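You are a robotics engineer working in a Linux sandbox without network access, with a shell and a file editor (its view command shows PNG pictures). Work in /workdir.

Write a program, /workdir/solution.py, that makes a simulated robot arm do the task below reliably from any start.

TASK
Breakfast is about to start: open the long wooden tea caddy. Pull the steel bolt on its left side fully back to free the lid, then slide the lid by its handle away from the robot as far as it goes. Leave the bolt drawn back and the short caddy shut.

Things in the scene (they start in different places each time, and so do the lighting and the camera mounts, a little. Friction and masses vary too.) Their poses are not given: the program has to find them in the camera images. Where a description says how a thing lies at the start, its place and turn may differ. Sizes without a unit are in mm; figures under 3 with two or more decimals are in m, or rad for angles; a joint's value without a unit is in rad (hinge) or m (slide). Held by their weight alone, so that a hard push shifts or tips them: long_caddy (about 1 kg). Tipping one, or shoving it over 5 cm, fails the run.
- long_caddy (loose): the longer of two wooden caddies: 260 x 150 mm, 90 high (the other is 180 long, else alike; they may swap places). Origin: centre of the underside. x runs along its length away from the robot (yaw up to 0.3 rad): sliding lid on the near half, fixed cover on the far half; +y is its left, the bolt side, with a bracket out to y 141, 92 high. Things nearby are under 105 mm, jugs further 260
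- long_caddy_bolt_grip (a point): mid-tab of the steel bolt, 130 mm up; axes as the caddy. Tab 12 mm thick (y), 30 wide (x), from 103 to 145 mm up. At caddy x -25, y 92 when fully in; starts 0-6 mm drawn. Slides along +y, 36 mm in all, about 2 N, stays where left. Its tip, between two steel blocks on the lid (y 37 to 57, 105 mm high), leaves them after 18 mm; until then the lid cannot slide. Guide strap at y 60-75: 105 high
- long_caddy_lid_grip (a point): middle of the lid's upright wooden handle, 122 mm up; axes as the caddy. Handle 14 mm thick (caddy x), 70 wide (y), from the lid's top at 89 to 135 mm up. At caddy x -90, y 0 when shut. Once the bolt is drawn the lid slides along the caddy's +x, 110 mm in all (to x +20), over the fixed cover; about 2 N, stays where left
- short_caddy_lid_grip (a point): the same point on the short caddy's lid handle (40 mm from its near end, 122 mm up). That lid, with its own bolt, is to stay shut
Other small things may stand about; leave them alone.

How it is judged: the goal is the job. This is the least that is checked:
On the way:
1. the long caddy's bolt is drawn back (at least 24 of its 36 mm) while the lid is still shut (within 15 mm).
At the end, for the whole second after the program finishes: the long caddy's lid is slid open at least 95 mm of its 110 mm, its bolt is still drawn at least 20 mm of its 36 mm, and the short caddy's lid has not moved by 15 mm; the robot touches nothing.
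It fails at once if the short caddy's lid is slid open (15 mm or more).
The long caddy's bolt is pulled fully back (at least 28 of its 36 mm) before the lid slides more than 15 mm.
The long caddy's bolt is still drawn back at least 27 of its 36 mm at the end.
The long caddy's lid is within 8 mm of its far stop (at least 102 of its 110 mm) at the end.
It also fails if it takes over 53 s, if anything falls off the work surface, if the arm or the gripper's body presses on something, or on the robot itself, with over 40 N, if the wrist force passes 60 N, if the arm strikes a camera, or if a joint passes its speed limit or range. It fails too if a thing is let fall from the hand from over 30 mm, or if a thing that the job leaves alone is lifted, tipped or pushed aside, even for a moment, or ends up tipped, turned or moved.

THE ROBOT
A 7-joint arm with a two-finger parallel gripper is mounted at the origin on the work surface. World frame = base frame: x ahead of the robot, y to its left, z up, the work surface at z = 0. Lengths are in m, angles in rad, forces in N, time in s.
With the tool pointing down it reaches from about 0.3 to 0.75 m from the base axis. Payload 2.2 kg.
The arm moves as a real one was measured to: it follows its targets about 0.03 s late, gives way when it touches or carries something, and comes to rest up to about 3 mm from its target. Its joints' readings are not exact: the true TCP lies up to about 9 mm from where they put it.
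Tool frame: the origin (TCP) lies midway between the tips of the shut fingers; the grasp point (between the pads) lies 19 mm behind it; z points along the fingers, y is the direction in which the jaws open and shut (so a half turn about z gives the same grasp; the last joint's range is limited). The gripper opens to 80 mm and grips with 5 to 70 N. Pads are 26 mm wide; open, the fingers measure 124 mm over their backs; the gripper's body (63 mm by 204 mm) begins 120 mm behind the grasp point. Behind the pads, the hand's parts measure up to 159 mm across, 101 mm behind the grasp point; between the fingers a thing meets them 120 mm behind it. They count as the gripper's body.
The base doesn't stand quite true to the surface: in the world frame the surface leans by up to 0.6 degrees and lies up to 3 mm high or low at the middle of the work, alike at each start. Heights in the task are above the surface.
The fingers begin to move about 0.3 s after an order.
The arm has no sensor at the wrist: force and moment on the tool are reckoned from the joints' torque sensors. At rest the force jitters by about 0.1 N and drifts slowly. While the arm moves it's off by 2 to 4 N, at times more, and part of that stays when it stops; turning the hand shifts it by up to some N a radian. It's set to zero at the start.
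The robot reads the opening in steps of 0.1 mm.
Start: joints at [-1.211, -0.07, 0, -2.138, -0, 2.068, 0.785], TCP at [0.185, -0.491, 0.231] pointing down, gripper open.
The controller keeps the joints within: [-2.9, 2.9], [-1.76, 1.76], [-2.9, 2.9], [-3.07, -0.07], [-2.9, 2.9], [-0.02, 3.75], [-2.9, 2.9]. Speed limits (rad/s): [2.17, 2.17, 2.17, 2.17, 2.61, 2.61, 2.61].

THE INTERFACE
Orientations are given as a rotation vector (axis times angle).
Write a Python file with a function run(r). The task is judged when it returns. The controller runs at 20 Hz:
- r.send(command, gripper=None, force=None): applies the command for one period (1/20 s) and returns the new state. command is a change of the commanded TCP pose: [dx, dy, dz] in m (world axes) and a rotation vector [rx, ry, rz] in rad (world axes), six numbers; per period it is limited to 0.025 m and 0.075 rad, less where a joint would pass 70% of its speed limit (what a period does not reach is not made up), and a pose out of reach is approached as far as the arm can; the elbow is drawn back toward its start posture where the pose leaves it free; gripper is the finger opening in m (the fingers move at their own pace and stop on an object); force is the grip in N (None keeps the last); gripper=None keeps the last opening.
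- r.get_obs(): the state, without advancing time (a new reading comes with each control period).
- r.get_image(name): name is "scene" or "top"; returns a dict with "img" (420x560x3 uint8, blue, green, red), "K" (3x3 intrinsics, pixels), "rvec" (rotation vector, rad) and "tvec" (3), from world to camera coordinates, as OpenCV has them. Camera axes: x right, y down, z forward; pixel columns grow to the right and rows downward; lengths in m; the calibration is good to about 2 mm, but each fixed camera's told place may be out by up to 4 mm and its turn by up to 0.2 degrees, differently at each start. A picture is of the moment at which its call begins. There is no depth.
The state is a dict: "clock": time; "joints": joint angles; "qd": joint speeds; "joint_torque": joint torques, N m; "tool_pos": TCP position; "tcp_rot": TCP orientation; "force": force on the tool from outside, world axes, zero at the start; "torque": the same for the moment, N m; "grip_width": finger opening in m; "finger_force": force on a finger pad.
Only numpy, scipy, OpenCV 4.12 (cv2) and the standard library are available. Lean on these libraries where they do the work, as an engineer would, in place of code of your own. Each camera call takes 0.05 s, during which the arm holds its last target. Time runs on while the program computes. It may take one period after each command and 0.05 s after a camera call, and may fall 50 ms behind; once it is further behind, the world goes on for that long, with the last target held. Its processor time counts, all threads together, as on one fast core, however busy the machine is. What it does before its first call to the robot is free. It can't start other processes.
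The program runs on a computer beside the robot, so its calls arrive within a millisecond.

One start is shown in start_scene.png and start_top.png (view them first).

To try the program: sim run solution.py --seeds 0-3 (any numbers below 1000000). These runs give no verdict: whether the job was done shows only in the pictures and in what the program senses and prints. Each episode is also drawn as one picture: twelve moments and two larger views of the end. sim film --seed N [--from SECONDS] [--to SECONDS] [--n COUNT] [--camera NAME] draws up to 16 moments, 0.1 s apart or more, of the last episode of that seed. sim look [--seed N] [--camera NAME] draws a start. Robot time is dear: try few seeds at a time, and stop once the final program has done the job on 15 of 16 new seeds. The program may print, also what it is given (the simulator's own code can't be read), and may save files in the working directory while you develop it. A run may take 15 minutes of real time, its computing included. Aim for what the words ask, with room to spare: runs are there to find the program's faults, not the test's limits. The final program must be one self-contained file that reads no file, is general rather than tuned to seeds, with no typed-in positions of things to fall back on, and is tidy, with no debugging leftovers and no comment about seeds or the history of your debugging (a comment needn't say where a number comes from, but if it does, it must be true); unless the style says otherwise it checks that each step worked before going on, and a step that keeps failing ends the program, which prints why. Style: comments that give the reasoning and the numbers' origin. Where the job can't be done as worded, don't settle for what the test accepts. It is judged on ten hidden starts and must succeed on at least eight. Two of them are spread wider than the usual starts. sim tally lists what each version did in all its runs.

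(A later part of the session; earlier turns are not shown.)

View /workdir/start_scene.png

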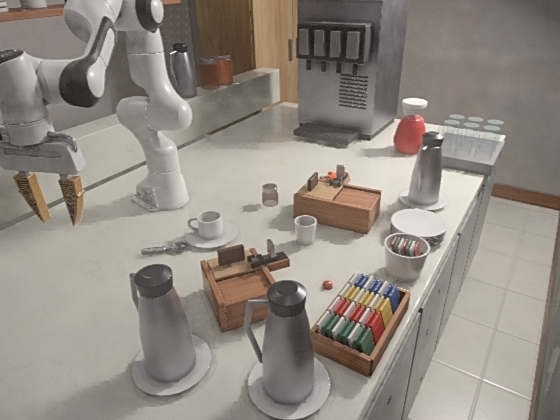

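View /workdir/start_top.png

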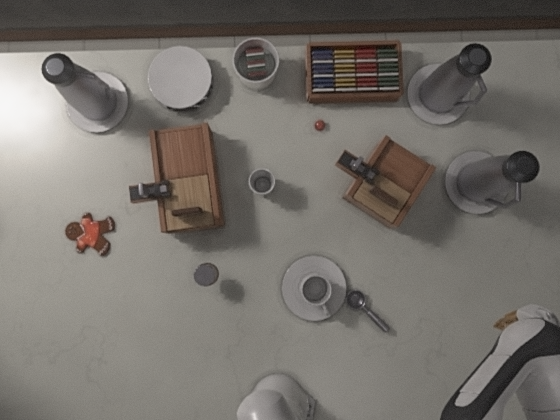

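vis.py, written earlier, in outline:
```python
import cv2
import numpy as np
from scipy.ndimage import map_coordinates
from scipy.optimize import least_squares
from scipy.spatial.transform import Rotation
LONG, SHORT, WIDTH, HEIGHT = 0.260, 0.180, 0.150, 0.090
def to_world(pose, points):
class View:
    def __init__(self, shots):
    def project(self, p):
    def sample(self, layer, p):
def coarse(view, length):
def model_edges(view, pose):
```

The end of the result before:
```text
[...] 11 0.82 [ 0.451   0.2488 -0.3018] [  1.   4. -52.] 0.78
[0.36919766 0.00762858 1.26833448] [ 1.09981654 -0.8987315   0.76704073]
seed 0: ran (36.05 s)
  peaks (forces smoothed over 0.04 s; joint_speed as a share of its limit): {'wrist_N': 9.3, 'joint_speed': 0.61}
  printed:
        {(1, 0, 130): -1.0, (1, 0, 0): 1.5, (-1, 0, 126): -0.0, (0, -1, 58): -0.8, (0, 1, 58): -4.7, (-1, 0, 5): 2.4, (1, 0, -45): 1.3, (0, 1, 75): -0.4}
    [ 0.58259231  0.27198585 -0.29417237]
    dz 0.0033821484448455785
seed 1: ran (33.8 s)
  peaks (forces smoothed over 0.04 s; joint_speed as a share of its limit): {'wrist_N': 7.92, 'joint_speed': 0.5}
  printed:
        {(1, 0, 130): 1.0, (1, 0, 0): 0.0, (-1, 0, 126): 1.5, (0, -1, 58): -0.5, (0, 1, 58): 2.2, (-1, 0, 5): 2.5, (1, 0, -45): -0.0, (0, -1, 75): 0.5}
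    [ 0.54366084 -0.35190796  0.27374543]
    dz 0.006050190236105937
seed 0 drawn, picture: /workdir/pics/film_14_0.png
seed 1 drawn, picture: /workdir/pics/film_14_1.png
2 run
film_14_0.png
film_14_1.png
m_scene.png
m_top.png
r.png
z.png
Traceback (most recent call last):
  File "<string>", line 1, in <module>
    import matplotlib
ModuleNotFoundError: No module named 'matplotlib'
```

View /workdir/pics/film_14_1.png

```bash
cd /workdir; cat > l.py <<'E'
from vis import *
import pickle
np.set_printoptions(suppress=True,precision=1,linewidth=200)
rows=[]
for k in(1,0):
    pose,log,pics=pickle.load(open(f'data/e_{k}.pkl','rb'))
    R=Rotation.from_euler('z',-pose[2]);L=lambda p:R.apply(p-[pose[0],pose[1],0])*1000
    for i,o in enumerate(log):
        if o['tag'] and i%3==0:print(o['tag'],round(o['clock'],2),L(o['cmd']),L(o['tool_pos']),R.apply(o['force']),round(o['grip_width']*1000,1),round(o['finger_force'],1))
    for n in('top','scene'):
        row=[]
        for j in(0,1,3,5,6):
            v=View(pics[j][n]);c=v.project(to_world(pose,[0,.03,.1]))
            row.append(cv2.resize(cv2.getRectSubPix(v.img,(140,140),tuple(c)),None,fx=2.8,fy=2.8,interpolation=cv2.INTER_CUBIC))
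        rows.append(np.hstack(row))
cv2.imwrite('pics/e.png',np.clip(np.vstack(rows)*1.3,0,255).astype(np.uint8))
E
python3 l.py
```

View /workdir/pics/e.png

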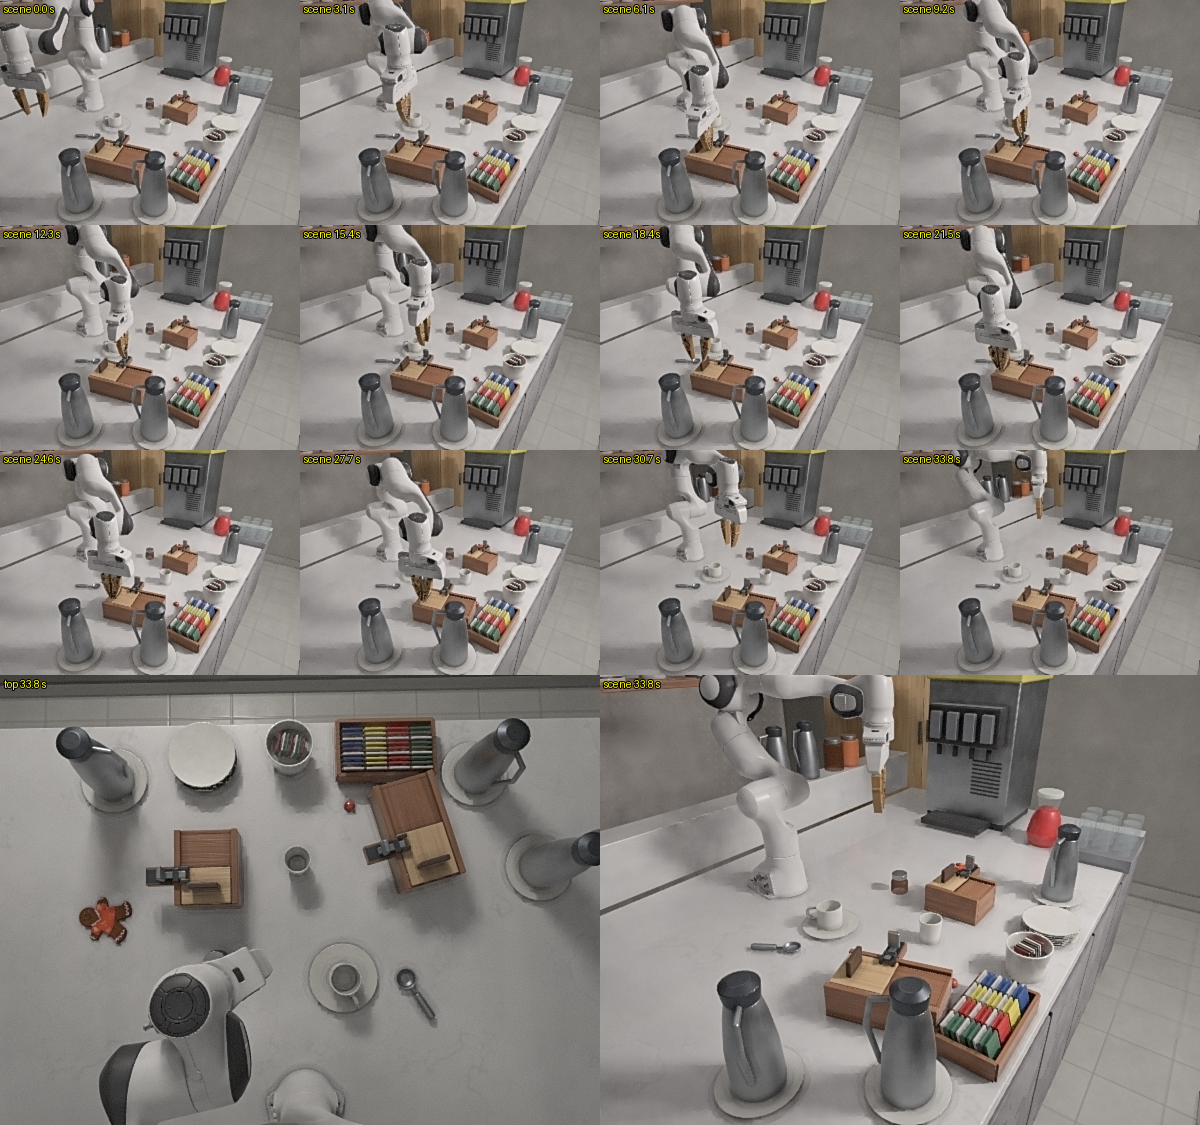

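```text
probe 5.95 [-40. -10. 115.] [-39.  -10.6 113. ] [-5.5 -3.5 -1.2] 0.4 0.0
probe 6.1 [-40. -10. 115.] [-38.8 -10.3 115.7] [-6.7 -2.  -1.4] 0.4 0.0
probe 6.25 [-40. -10. 115.] [-39.  -10.8 114.7] [-5.7 -3.1 -1.3] 0.4 0.0
probe 6.4 [-40.  -10.  114.2] [-39.1 -11.  114.2] [-5.4 -2.9 -0.5] 0.4 0.0
probe 6.55 [-40. -10. 112.] [-39.4 -11.3 113.4] [-6.1 -3.1 -0.1] 0.4 0.0
probe 6.7 [-40.  -10.  109.7] [-39.5 -11.4 111.1] [-5.8 -2.  -0.4] 0.4 0.0
probe 6.85 [-40.  -10.  107.5] [-39.4 -11.3 108.6] [-6.3 -2.8 -0.7] 0.4 0.0
probe 7.0 [-40.  -10.  105.2] [-39.5 -11.3 106.6] [-6.8 -3.  -0.4] 0.4 0.0
probe 7.15 [-40. -10. 103.] [-39.5 -11.3 104.3] [-6.6 -3.4  0.8] 0.4 0.0
probe 7.3 [-40.  -10.  100.7] [-39.5 -11.3 102. ] [-5.1 -3.9 -0.4] 0.4 0.0
probe 7.45 [-40.  -10.   98.5] [-39.5 -11.3  99.8] [-4.8 -4.2 -0.7] 0.4 0.0
probe 7.6 [-40.  -10.   96.2] [-39.5 -11.3  97.5] [-5.  -2.5 -0.1] 0.4 0.0
probe 7.75 [-40. -10.  94.] [-39.5 -11.3  95.2] [-5.4 -2.5 -0.4] 0.4 0.0
probe 7.9 [-40.  -10.   91.7] [-39.5 -11.3  93.1] [-5.8 -2.9  1.9] 0.4 1.0
probe 8.05 [-40.  -10.   89.5] [-39.5 -11.3  92.7] [-6.2 -3.4  5. ] 0.4 2.5
probe 8.2 [-40. -10.  88.] [-39.4 -11.2  92.5] [-6.8 -4.3  8.3] 0.4 4.0
probe 8.35 [-40. -10.  88.] [-39.3 -11.2  92.4] [-7.3 -5.1 10.1] 0.4 4.5
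bolt 10.95 [-25.   97.  117.4] [-24.3  96.4 117. ] [-6.2 -3.1  0.7] 50.0 0.1
bolt 11.1 [-25.   97.  117.4] [-24.3  96.4 117. ] [-6.  -3.5  0.5] 50.0 0.1
bolt 11.25 [-25.   97.  117.4] [-24.3  96.3 117. ] [-6.2 -3.4  0.2] 50.0 0.1
bolt 11.4 [-25.   97.  117.4] [-24.3  96.3 117.1] [-6.4 -3.5  0.5] 50.0 0.1
bolt 11.55 [-25.   97.  117.4] [-24.3  96.3 117.1] [-6.2 -3.   0.2] 50.0 0.1
bolt 11.7 [-25.   97.  117.4] [-24.5  97.3 117.2] [-5.9 -2.  -1.4] 39.1 0.8
bolt 11.85 [-25.   97.  117.4] [-24.8  97.7 117.2] [-5.4 -1.7 -1.6] 24.4 0.8
bolt 12.0 [-25.   97.  117.4] [-24.5  97.2 117.1] [-5.9 -2.2  0.2] 10.9 20.0
bolt 12.15 [-25.   97.  117.4] [-24.4  97.1 117.1] [-5.3 -2.7 -1. ] 10.9 20.0
bolt 12.3 [-25.   97.  117.4] [-24.4  97.1 117.1] [-5.8 -2.5 -1. ] 10.9 20.0
bolt 12.45 [-25.   97.  117.4] [-24.4  97.1 117.1] [-5.7 -2.6 -0.8] 10.9 20.0
bolt 12.6 [-25.   97.  117.4] [-24.4  97.1 117.1] [-5.4 -2.4 -0.7] 10.9 20.0
bolt 12.75 [-25.   97.  117.4] [-24.5  97.1 117.1] [-5.7 -2.5 -0.7] 10.9 20.0
bolt 13.1 [-25.   99.3 117.4] [-24.5  97.3 117.1] [-5.2 -4.1 -1.5] 10.9 20.0
bolt 13.25 [-25.  101.5 117.4] [-24.5  98.4 117.1] [-6.5 -5.9 -1.5] 10.9 20.0
bolt 13.4 [-25.  103.8 117.4] [-24.5 101.  117.1] [-7.9 -5.5 -0.3] 10.9 20.0
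bolt 13.55 [-25.  106.  117.4] [-24.5 103.2 117.1] [-6.9 -4.9 -0.8] 10.9 20.0
bolt 13.7 [-25.  108.3 117.4] [-24.6 105.5 117.2] [-6.  -6.1 -0.8] 10.9 20.0
bolt 13.85 [-25.  110.5 117.4] [-24.6 107.7 117.2] [-6.6 -5.2  0.4] 10.9 20.0
bolt 14.0 [-25.  112.8 117.4] [-24.6 110.  117.2] [-6.6 -4.7 -0.2] 10.9 20.0
bolt 14.15 [-25.  115.  117.4] [-24.5 112.2 117.2] [-6.8 -5.  -0.6] 10.9 20.0
bolt 14.3 [-25.  117.3 117.4] [-24.5 114.5 117.2] [-6.8 -5.8 -0.4] 10.9 20.0
bolt 14.45 [-25.  119.5 117.4] [-24.5 116.7 117.2] [-6.3 -6.3 -0.5] 10.9 20.0
bolt 14.6 [-25.  121.8 117.4] [-24.6 119.  117.2] [-6.2 -6.1 -0.9] 10.9 20.0
bolt 14.75 [-25.  124.  117.4] [-24.6 121.3 117.2] [-6.6 -5.9 -1.1] 10.9 20.0
bolt 14.9 [-25.  126.3 117.4] [-24.7 123.6 117.3] [-6.  -5.9 -0.3] 10.9 20.0
bolt 15.05 [-25.  128.5 117.4] [-24.5 125.8 117.3] [-6.5 -6.3  0.4] 10.9 20.0
bolt 15.2 [-25.  130.8 117.4] [-24.5 128.  117.3] [-6.5 -6.4  0.7] 10.9 20.0
bolt 15.35 [-25.  133.  117.4] [-24.6 130.3 117.3] [-6.3 -6.1 -0.8] 10.9 20.0
bolt 15.5 [-25.  135.3 117.4] [-24.6 132.6 117.3] [-7.  -6.3 -0.4] 10.9 20.0
bolt 15.65 [-25.  137.5 117.4] [-24.4 134.6 117.3] [-4.7 -5.4 -1.3] 10.9 20.0
bolt 15.8 [-25.  139.  117.4] [-24.  136.6 117.3] [-6.1 -5.  -1. ] 10.9 20.0
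bolt 15.95 [-25.  139.  117.4] [-24.  136.9 117.3] [-7.1 -5.  -0.4] 10.9 20.0
bolt 16.1 [-25.  139.  117.4] [-24.  137.  117.3] [-6.8 -4.9 -0.2] 10.9 20.0
bolt 16.25 [-25.  139.  117.4] [-24.  137.  117.3] [-7.  -5.1 -0.4] 10.9 20.0
bolt 16.6 [-25.  139.  117.4] [-24.  136.9 117.3] [-7.  -5.1 -0.1] 10.9 20.0
bolt 16.75 [-25.  139.  117.4] [-24.  137.  117.3] [-7.4 -4.8 -0.4] 10.9 20.0
bolt 16.9 [-25.  139.  117.4] [-24.6 137.8 117.6] [-5.1 -4.  -0. ] 21.8 0.0
bolt 17.05 [-25.  139.  117.4] [-24.6 137.8 117.6] [-5.5 -4.1  0.1] 36.4 0.0
bolt 17.2 [-25.  139.  117.4] [-24.4 137.7 117.5] [-5.6 -4.   0.1] 39.9 0.0
bolt 17.35 [-25.  139.  117.4] [-24.5 137.8 117.6] [-5.5 -4.2 -0.2] 40.0 0.0
lid 21.9 [-88.   -0.  106.4] [-88.1  -1.2 106. ] [ -3.2 -13.   -0.4] 50.0 0.0
lid 22.05 [-88.   -0.  106.4] [-88.1  -1.3 106. ] [ -3.8 -13.    0. ] 50.0 0.0
lid 22.2 [-88.   -0.  106.4] [-88.   -1.4 106. ] [ -3.5 -12.9  -0.5] 50.0 0.0
lid 22.35 [-88.   -0.  106.4] [-87.8  -1.5 106. ] [ -3.8 -12.5  -0.3] 50.0 0.0
lid 22.5 [-88.   -0.  106.4] [-87.7  -1.6 106. ] [ -3.5 -12.4  -0.3] 47.9 0.0
lid 22.65 [-88.   -0.  106.4] [-87.7  -1.6 105.9] [ -3.5 -12.8  -0.2] 34.2 0.0
lid 22.8 [-88.   -0.  106.4] [-87.7  -1.6 106. ] [ -6.4 -12.3  -0.2] 19.3 1.0
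lid 22.95 [-88.   -0.  106.4] [-88.2  -1.3 105.9] [ -4.5 -11.9  -0. ] 12.9 20.0
lid 23.1 [-88.   -0.  106.4] [-88.2  -1.3 105.9] [ -4.5 -12.2   0.3] 12.9 20.0
lid 23.25 [-88.   -0.  106.4] [-88.2  -1.3 105.9] [ -4.4 -12.2   0.4] 12.9 20.0
lid 23.4 [-88.   -0.  106.4] [-88.2  -1.3 105.9] [ -4.4 -12.3   0.5] 12.9 20.0
lid 23.55 [-88.   -0.  106.4] [-88.2  -1.3 105.9] [ -4.5 -12.2   0.6] 12.9 20.0
lid 23.7 [-87.   -0.  106.4] [-88.2  -1.3 105.9] [ -5.3 -12.2   0.6] 12.9 20.0
lid 23.85 [-84.   -0.  106.4] [-86.6  -1.7 106. ] [ -5.2 -12.4  -1.9] 12.9 20.0
lid 24.0 [-81.   -0.  106.4] [-82.6  -1.8 106. ] [ -5.8 -13.9  -1.4] 12.9 20.0
lid 24.15 [-78.   -0.  106.4] [-79.9  -1.7 106. ] [ -5.2 -13.   -0.5] 12.9 20.0
lid 24.3 [-75.   -0.  106.4] [-77.   -1.7 106.1] [ -5.6 -14.3  -0.8] 12.9 20.0
lid 24.45 [-72.   -0.  106.4] [-74.   -1.7 106.1] [ -6.6 -14.6  -0.9] 12.9 20.0
lid 24.6 [-69.   -0.  106.4] [-71.   -1.7 106.1] [ -6.3 -12.5  -0.2] 12.9 20.0
lid 24.75 [-66.   -0.  106.4] [-68.   -1.7 106.1] [ -7.6 -13.5  -0.9] 12.9 20.0
lid 24.9 [-63.   -0.  106.4] [-65.   -1.7 106.1] [ -6.5 -14.   -0.4] 12.9 20.0
lid 25.05 [-60.   -0.  106.4] [-62.   -1.7 106.2] [ -5.9 -13.9  -0.6] 12.9 20.0
lid 25.2 [-57.   -0.  106.4] [-59.   -1.7 106.2] [ -6.9 -13.4  -1.1] 12.9 20.0
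lid 25.35 [-54.   -0.  106.4] [-56.   -1.7 106.2] [ -6.3 -13.   -0.9] 12.9 20.0
lid 25.5 [-51.   -0.  106.4] [-52.9  -1.7 106.2] [ -6.5 -13.4   0.6] 12.9 20.0
lid 25.65 [-48.   -0.  106.4] [-50.   -1.7 106.2] [ -5.6 -13.5  -0. ] 12.9 20.0
lid 25.8 [-45.   -0.  106.4] [-46.9  -1.6 106.3] [ -6.3 -13.7   0.1] 12.9 20.0
lid 25.95 [-42.   -0.  106.4] [-43.9  -1.7 106.3] [ -5.1 -14.2   1. ] 12.9 20.0
lid 26.1 [-39.   -0.  106.4] [-40.9  -1.6 106.3] [ -5.5 -13.8   0.6] 12.9 20.0
lid 26.25 [-36.   -0.  106.4] [-37.9  -1.6 106.3] [ -6.  -13.9  -0.4] 12.9 20.0
lid 26.4 [-33.   -0.  106.4] [-34.9  -1.6 106.4] [ -7.  -14.3  -0.1] 12.9 20.0
lid 26.55 [-30.   -0.  106.4] [-31.9  -1.6 106.4] [ -6.3 -13.8  -0.4] 12.9 20.0
lid 26.7 [-27.   -0.  106.4] [-28.9  -1.6 106.4] [ -6.5 -13.6  -0.3] 12.9 20.0
lid 26.85 [-24.   -0.  106.4] [-25.9  -1.6 106.4] [ -6.6 -14.8  -0.1] 12.9 20.0
lid 27.0 [-21.   -0.  106.4] [-22.9  -1.6 106.5] [ -6.5 -12.8   0.7] 12.9 20.0
lid 27.15 [-18.   -0.  106.4] [-19.9  -1.6 106.5] [ -5.1 -13.6   0. ] 12.9 20.0
lid 27.3 [-15.   -0.  106.4] [-16.9  -1.6 106.5] [ -5.1 -13.6  -1.1] 12.9 20.0
lid 27.45 [-12.   -0.  106.4] [-13.9  -1.6 106.5] [ -5.6 -13.3   0.9] 12.9 20.0
lid 27.6 [ -9.   -0.  106.4] [-10.9  -1.6 106.5] [ -6.5 -12.9   0.2] 12.9 20.0
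lid 27.75 [ -6.   -0.  106.4] [ -7.9  -1.6 106.6] [ -6.1 -14.2   0.4] 12.9 20.0
lid 27.9 [ -3.   -0.  106.4] [ -4.9  -1.6 106.6] [ -6.5 -13.    0.6] 12.9 20.0
lid 28.05 [  0.   -0.  106.4] [ -1.8  -1.6 106.6] [ -6.  -13.4   0.4] 12.9 20.0
lid 28.2 [  3.   -0.  106.4] [  1.2  -1.6 106.7] [ -6.1 -13.7  -0.6] 12.9 20.0
lid 28.35 [  6.   -0.  106.4] [  4.1  -1.5 106.7] [ -4.9 -13.4   0.7] 12.9 20.0
lid 28.5 [  9.   -0.  106.4] [  7.2  -1.5 106.7] [ -5.4 -13.7   0.8] 12.9 20.0
lid 28.65 [ 12.   -0.  106.4] [ 10.2  -1.5 106.7] [ -4.4 -12.3   1.1] 12.9 20.0
lid 28.8 [ 15.   -0.  106.4] [ 13.2  -1.5 106.8] [ -6.2 -12.7   0.6] 12.9 20.0
lid 28.95 [ 18.   -0.  106.4] [ 16.2  -1.5 106.8] [ -5.5 -14.2   1.1] 12.9 20.0
lid 29.1 [ 21.   -0.  106.4] [ 19.2  -1.5 106.8] [ -5.5 -14.8   1. ] 12.9 20.0
lid 29.25 [ 24.   -0.  106.4] [ 21.8  -1.4 106.8] [ -6.2 -13.9   0.2] 12.9 20.0
lid 29.4 [ 27.   -0.  106.4] [ 24.6  -1.1 106.9] [ -6.4 -13.4   0.1] 12.9 20.0
lid 29.55 [ 30.   -0.  106.4] [ 27.8  -1.1 106.9] [ -7.8 -12.7   0.8] 12.9 20.0
lid 29.7 [ 30.   -0.  106.4] [ 29.1  -1.1 106.9] [ -5.2 -13.3  -0.4] 12.9 20.0
lid 29.85 [ 30.   -0.  106.4] [ 29.1  -1.1 106.9] [ -5.3 -12.8  -0.2] 12.9 20.0
lid 30.0 [ 30.   -0.  106.4] [ 29.1  -1.1 106.9] [ -5.5 -13.   -0.2] 12.9 20.0
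lid 30.35 [ 30.   -0.  106.4] [ 29.1  -1.1 106.9] [ -5.4 -12.8  -0.2] 12.9 20.0
lid 30.5 [ 30.   -0.  106.4] [ 29.1  -1.1 106.9] [ -5.3 -12.9  -0.1] 12.9 20.0
lid 30.65 [ 30.   -0.  106.4] [ 29.2  -1.3 106.8] [ -4.2 -12.6  -1. ] 19.1 0.0
lid 30.8 [ 30.   -0.  106.4] [ 29.6  -1.8 106.4] [ -4.4 -12.7   0. ] 33.6 0.0
lid 30.95 [ 30.   -0.  106.4] [ 29.7  -1.7 106.6] [ -4.6 -13.1   0.8] 39.7 0.0
lid 31.1 [ 30.   -0.  106.4] [ 29.6  -1.7 106.5] [ -4.5 -13.    0.9] 40.0 0.0
lid 31.25 [ 30.   -0.  106.4] [ 29.6  -1.7 106.5] [ -4.  -13.    0.4] 40.0 0.0
probe 3.7 [-40. -10. 115.] [-40.1 -10.2 111.5] [ 3.1  6.6 -1.5] 0.4 0.0
probe 3.85 [-40. -10. 115.] [-39.7 -11.3 115.6] [ 3.5  7.1 -0. ] 0.4 0.0
probe 4.0 [-40. -10. 115.] [-40.4 -10.8 115.1] [ 3.2  6.9 -0.1] 0.4 0.0
probe 4.15 [-40. -10. 115.] [-40.4 -10.7 115. ] [ 3.3  7.1 -0.5] 0.4 0.0
probe 4.3 [-40.  -10.  112.7] [-40.7 -10.4 114.1] [2.9 7.2 0.4] 0.4 0.0
probe 4.45 [-40.  -10.  110.5] [-40.9 -10.2 111.5] [ 2.8  5.5 -0.3] 0.4 0.0
probe 4.6 [-40.  -10.  108.2] [-40.8 -10.2 109.2] [3.1 6.3 0.7] 0.4 0.0
probe 4.75 [-40. -10. 106.] [-40.8 -10.2 107.1] [3.7 7.  1.1] 0.4 0.0
probe 4.9 [-40.  -10.  103.7] [-40.8 -10.2 104.8] [3.2 6.4 1.7] 0.4 0.0
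probe 5.05 [-40.  -10.  101.5] [-40.9 -10.2 102.5] [3.3 6.6 1.3] 0.4 0.0
probe 5.2 [-40.  -10.   99.2] [-40.8 -10.2 100.3] [4.  7.1 1.6] 0.4 0.0
probe 5.35 [-40. -10.  97.] [-40.8 -10.2  98. ] [3.3 6.3 1.1] 0.4 0.0
probe 5.5 [-40.  -10.   94.7] [-40.8 -10.2  95.8] [2.9 6.1 1.2] 0.4 0.2
probe 5.65 [-40.  -10.   92.5] [-40.8 -10.3  95.4] [2.3 7.5 4.7] 0.4 2.0
probe 5.8 [-40. -10.  91.] [-40.8 -10.3  95.1] [1.9 7.6 8.4] 0.4 3.5
probe 5.95 [-40. -10.  91.] [-40.8 -10.3  95.1] [1.7 8.1 8.6] 0.4 3.8
bolt 8.55 [-25.   97.  120.1] [-25.3  96.7 119.7] [2.8 6.4 1.1] 50.0 0.0
bolt 8.7 [-25.   97.  120.1] [-25.3  96.7 119.7] [2.5 6.4 1. ] 50.0 0.0
bolt 8.85 [-25.   97.  120.1] [-25.4  96.6 119.7] [2.7 6.7 1. ] 50.0 0.0
bolt 9.0 [-25.   97.  120.1] [-25.4  96.5 119.7] [2.6 6.7 1. ] 50.0 0.0
bolt 9.15 [-25.   97.  120.1] [-25.5  96.5 119.7] [2.9 6.2 1.1] 47.9 0.0
bolt 9.3 [-25.   97.  120.1] [-25.6  95.8 119.8] [ 3.6  6.1 -1.1] 34.4 0.8
bolt 9.45 [-25.   97.  120.1] [-25.8  95.5 119.8] [ 3.3  5.2 -0.7] 19.4 0.7
bolt 9.6 [-25.   97.  120.1] [-25.5  95.9 119.7] [3.3 6.7 0.8] 10.6 20.0
bolt 9.75 [-25.   97.  120.1] [-25.5  95.9 119.7] [3.3 6.9 1.4] 10.6 20.0
bolt 9.9 [-25.   97.  120.1] [-25.5  95.9 119.7] [2.9 7.  1.3] 10.6 20.0
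bolt 10.05 [-25.   97.  120.1] [-25.5  95.9 119.7] [2.9 7.1 1.4] 10.6 20.0
bolt 10.2 [-25.   97.  120.1] [-25.5  95.9 119.7] [3.1 6.7 1.6] 10.6 20.0
bolt 10.55 [-25.   97.8 120.1] [-25.5  95.9 119.7] [2.8 6.3 1. ] 10.6 20.0
bolt 10.7 [-25.  100.  120.1] [-25.5  96.8 119.7] [ 3.2  4.7 -0.4] 10.6 20.0
bolt 10.85 [-25.  102.3 120.1] [-25.4  99.6 119.7] [ 4.2  5.  -0.7] 10.6 20.0
bolt 11.0 [-25.  104.5 120.1] [-25.4 101.9 119.7] [ 4.   4.3 -1.3] 10.6 20.0
bolt 11.15 [-25.  106.8 120.1] [-25.5 104.1 119.7] [ 3.7  3.6 -1.6] 10.6 20.0
bolt 11.3 [-25.  109.  120.1] [-25.5 106.4 119.7] [ 3.4  3.3 -1.6] 10.6 20.0
bolt 11.45 [-25.  111.3 120.1] [-25.5 108.6 119.6] [ 3.8  3.6 -0.6] 10.6 20.0
bolt 11.6 [-25.  113.5 120.1] [-25.5 110.9 119.6] [ 3.6  4.6 -1.4] 10.6 20.0
bolt 11.75 [-25.  115.8 120.1] [-25.5 113.2 119.6] [ 3.7  4.8 -2.1] 10.6 20.0
bolt 11.9 [-25.  118.  120.1] [-25.5 115.4 119.5] [ 3.5  3.7 -1.3] 10.6 20.0
bolt 12.05 [-25.  120.3 120.1] [-25.5 117.7 119.6] [ 3.2  3.3 -0.6] 10.6 20.0
bolt 12.2 [-25.  122.5 120.1] [-25.5 119.9 119.5] [ 3.6  4.4 -1.5] 10.6 20.0
bolt 12.35 [-25.  124.8 120.1] [-25.5 122.2 119.5] [ 3.1  3.5 -0.9] 10.6 20.0
bolt 12.5 [-25.  127.  120.1] [-25.5 124.4 119.5] [ 3.3  4.8 -0.2] 10.6 20.0
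bolt 12.65 [-25.  129.2 120.1] [-25.6 126.7 119.4] [ 3.1  5.6 -0.2] 10.6 20.0
bolt 12.8 [-25.  131.5 120.1] [-25.6 129.  119.4] [ 2.8  4.7 -1.5] 10.6 20.0
bolt 12.95 [-25.  133.7 120.1] [-25.6 131.2 119.4] [ 3.5  4.4 -1.2] 10.6 20.0
bolt 13.1 [-25.  136.  120.1] [-25.6 133.5 119.4] [ 3.2  4.4 -1.5] 10.6 20.0
bolt 13.25 [-25.  138.2 120.1] [-25.6 135.7 119.4] [ 4.3  5.1 -0.8] 10.6 20.0
bolt 13.4 [-25.  139.  120.1] [-25.6 137.5 119.4] [ 3.8  4.1 -0.7] 10.6 20.0
bolt 13.55 [-25.  139.  120.1] [-25.6 137.5 119.4] [ 4.3  4.9 -0.5] 10.6 20.0
bolt 13.7 [-25.  139.  120.1] [-25.6 137.5 119.4] [ 4.1  4.9 -0.6] 10.6 20.0
bolt 14.05 [-25.  139.  120.1] [-25.6 137.5 119.4] [ 4.3  5.1 -0.7] 10.6 20.0
bolt 14.2 [-25.  139.  120.1] [-25.6 137.5 119.4] [ 4.3  5.1 -0.7] 10.6 20.0
bolt 14.35 [-25.  139.  120.1] [-25.6 137.5 119.4] [3.8 5.5 0.7] 12.8 0.0
bolt 14.5 [-25.  139.  120.1] [-25.  137.8 119.9] [ 3.1  6.4 -0.5] 26.2 0.0
bolt 14.65 [-25.  139.  120.1] [-25.2 137.7 119.9] [ 3.4  6.3 -0.1] 38.7 0.0
bolt 14.8 [-25.  139.  120.1] [-25.2 137.7 119.9] [ 3.4  6.6 -0.3] 39.9 0.0
bolt 14.95 [-25.  139.  120.1] [-25.2 137.7 119.9] [ 3.5  6.7 -0.2] 40.0 0.0
lid 19.35 [-88.   -0.  109.1] [-88.9  -0.7 108.7] [-2.5  9.2  0.5] 50.0 0.0
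lid 19.5 [-88.   -0.  109.1] [-88.9  -0.7 108.7] [-2.8  8.8  0.7] 50.0 0.0
lid 19.65 [-88.   -0.  109.1] [-88.9  -0.7 108.7] [-2.7  8.8  0.5] 50.0 0.0
lid 19.8 [-88.   -0.  109.1] [-88.8  -0.7 108.7] [-3.1  8.5  0.5] 50.0 0.0
lid 19.95 [-88.   -0.  109.1] [-88.8  -0.7 108.7] [-3.2  8.6  0.4] 50.0 0.0
lid 20.1 [-88.   -0.  109.1] [-88.7  -0.6 108.7] [-3.3  8.5 -0.1] 39.1 0.0
lid 20.25 [-88.   -0.  109.1] [-88.7  -0.6 108.7] [-3.3  8.4  0.1] 24.4 0.0
lid 20.4 [-88.   -0.  109.1] [-87.9  -0.5 108.8] [-1.7 10.7 -0.7] 11.9 20.0
lid 20.55 [-88.   -0.  109.1] [-87.9  -0.5 108.8] [-2.   9.8 -0.6] 11.9 20.0
lid 20.7 [-88.   -0.  109.1] [-87.9  -0.5 108.8] [-2.1  9.7 -0.1] 11.9 20.0
lid 20.85 [-88.   -0.  109.1] [-87.9  -0.5 108.8] [-2.4  9.6 -0.3] 11.9 20.0
lid 21.0 [-88.   -0.  109.1] [-87.9  -0.5 108.8] [-2.3  9.5 -0.2] 11.9 20.0
lid 21.15 [-88.   -0.  109.1] [-87.9  -0.5 108.8] [-2.4  9.3 -0.4] 11.9 20.0
lid 21.3 [-85.   -0.  109.1] [-87.6  -0.4 108.9] [-4.4  9.2 -0.6] 11.9 20.0
lid 21.45 [-82.   -0.  109.1] [-84.4  -0.2 108.9] [-4.7 10.   0.3] 11.9 20.0
lid 21.6 [-79.   -0.  109.1] [-81.2  -0.4 108.9] [-4.1  9.1  0.4] 11.9 20.0
lid 21.75 [-76.   -0.  109.1] [-78.5  -0.5 108.9] [-4.5  9.7  0.1] 11.9 20.0
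lid 21.9 [-73.   -0.  109.1] [-75.3  -0.4 108.9] [-5.7  9.5  0.8] 11.9 20.0
lid 22.05 [-70.   -0.  109.1] [-72.5  -0.4 109. ] [-4.7  9.3 -0.2] 11.9 20.0
lid 22.2 [-67.   -0.  109.1] [-69.4  -0.4 108.9] [-5.3  8.7 -0. ] 11.9 20.0
lid 22.35 [-64.   -0.  109.1] [-66.4  -0.4 109. ] [-4.7  9.8  0.9] 11.9 20.0
lid 22.5 [-61.   -0.  109.1] [-63.4  -0.4 109. ] [-5.2  9.8  1.1] 11.9 20.0
lid 22.65 [-58.   -0.  109.1] [-60.4  -0.4 109. ] [-5.2 10.2  0.5] 11.9 20.0
lid 22.8 [-55.   -0.  109.1] [-57.4  -0.4 109. ] [-4.7 10.   0.7] 11.9 20.0
lid 22.95 [-52.   -0.  109.1] [-54.4  -0.4 109. ] [-4.2 10.7  1.3] 11.9 20.0
lid 23.1 [-49.   -0.  109.1] [-51.4  -0.4 109.1] [-4.9 10.3  1. ] 11.9 20.0
lid 23.25 [-46.   -0.  109.1] [-48.4  -0.4 109. ] [-4.4  8.9  0.4] 11.9 20.0
lid 23.4 [-43.   -0.  109.1] [-45.4  -0.5 109.1] [-4.9  9.1 -0.2] 11.9 20.0
lid 23.55 [-40.   -0.  109.1] [-42.4  -0.5 109.1] [-4.7 10.3  0.4] 11.9 20.0
lid 23.7 [-37.   -0.  109.1] [-39.4  -0.5 109.1] [-3.8  9.5  0.3] 11.9 20.0
lid 23.85 [-34.   -0.  109.1] [-36.4  -0.5 109.1] [-4.2  8.3  1. ] 11.9 20.0
lid 24.0 [-31.   -0.  109.1] [-33.4  -0.5 109.1] [-4.8 10.2  0.4] 11.9 20.0
lid 24.15 [-28.   -0.  109.1] [-30.4  -0.5 109.1] [-5.6 10.2  1.3] 11.9 20.0
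lid 24.3 [-25.   -0.  109.1] [-27.4  -0.5 109.2] [-5.4  9.8  0.7] 11.9 20.0
lid 24.45 [-22.   -0.  109.1] [-24.4  -0.5 109.2] [-5.4  9.6  0.6] 11.9 20.0
lid 24.6 [-19.   -0.  109.1] [-21.5  -0.5 109.2] [-4.4  9.3  0.4] 11.9 20.0
lid 24.75 [-16.   -0.  109.1] [-18.4  -0.5 109.2] [-4.6 10.   0.6] 11.9 20.0
lid 24.9 [-13.   -0.  109.1] [-15.4  -0.5 109.2] [-4.4  9.2  0.9] 11.9 20.0
lid 25.05 [-10.   -0.  109.1] [-12.4  -0.5 109.3] [-5.2  9.3  0.5] 11.9 20.0
lid 25.2 [ -7.   -0.  109.1] [ -9.4  -0.5 109.3] [-5.  10.2  2.1] 11.9 20.0
lid 25.35 [ -4.   -0.  109.1] [ -6.4  -0.6 109.3] [-4.8  9.9  0.2] 11.9 20.0
lid 25.5 [ -1.   -0.  109.1] [ -3.4  -0.6 109.3] [-4.9  9.8  0.3] 11.9 20.0
lid 25.65 [  2.   -0.  109.1] [ -0.5  -0.6 109.3] [-4.8  9.6  0.4] 11.9 20.0
lid 25.8 [  5.   -0.  109.1] [  2.6  -0.6 109.4] [-4.8 10.   1.1] 11.9 20.0
lid 25.95 [  8.   -0.  109.1] [  5.6  -0.6 109.4] [-3.7  9.7  1.1] 11.9 20.0
lid 26.1 [ 11.   -0.  109.1] [  8.6  -0.6 109.4] [-5.2  9.   0.1] 11.9 20.0
lid 26.25 [ 14.   -0.  109.1] [ 11.6  -0.6 109.4] [-4.4  9.6  0.5] 11.9 20.0
lid 26.4 [ 17.   -0.  109.1] [ 14.5  -0.6 109.4] [-5.2  9.4  0.4] 11.9 20.0
lid 26.55 [ 20.   -0.  109.1] [ 17.6  -0.5 109.4] [-5.1  8.6  0.9] 11.9 20.0
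lid 26.7 [ 23.   -0.  109.1] [ 20.6  -0.6 109.5] [-5.1 10.   1.8] 11.9 20.0
lid 26.85 [ 26.   -0.  109.1] [ 23.6  -0.6 109.5] [-5.2  9.4  1.6] 11.9 20.0
lid 27.0 [ 29.   -0.  109.1] [ 26.6  -0.6 109.5] [-4.9 10.   0.3] 11.9 20.0
lid 27.15 [ 30.   -0.  109.1] [ 28.9  -0.5 109.5] [-4.7  8.2  0.8] 11.9 20.0
lid 27.3 [ 30.   -0.  109.1] [ 28.9  -0.6 109.5] [-4.4  8.6  0.5] 11.9 20.0
lid 27.45 [ 30.   -0.  109.1] [ 28.9  -0.6 109.5] [-4.4  8.7  0.3] 11.9 20.0
lid 27.8 [ 30.   -0.  109.1] [ 28.9  -0.6 109.5] [-4.5  8.7  0.3] 11.9 20.0
lid 27.95 [ 30.   -0.  109.1] [ 28.9  -0.6 109.5] [-4.6  8.7  0.3] 11.9 20.0
lid 28.1 [ 30.   -0.  109.1] [ 28.9  -0.5 109.4] [-3.7  8.4  0.1] 14.1 0.4
lid 28.25 [ 30.   -0.  109.1] [ 29.3  -0.  109. ] [-2.6  8.7 -0.8] 27.6 0.0
lid 28.4 [ 30.   -0.  109.1] [ 29.3  -0.1 109.1] [-2.2  8.2 -0.5] 39.0 0.0
lid 28.55 [ 30.   -0.  109.1] [ 29.3  -0.1 109.1] [-2.8  8.1 -0.5] 40.0 0.0
lid 28.7 [ 30.   -0.  109.1] [ 29.2  -0.2 109.1] [-2.6  8.1 -0.8] 40.0 0.0
```

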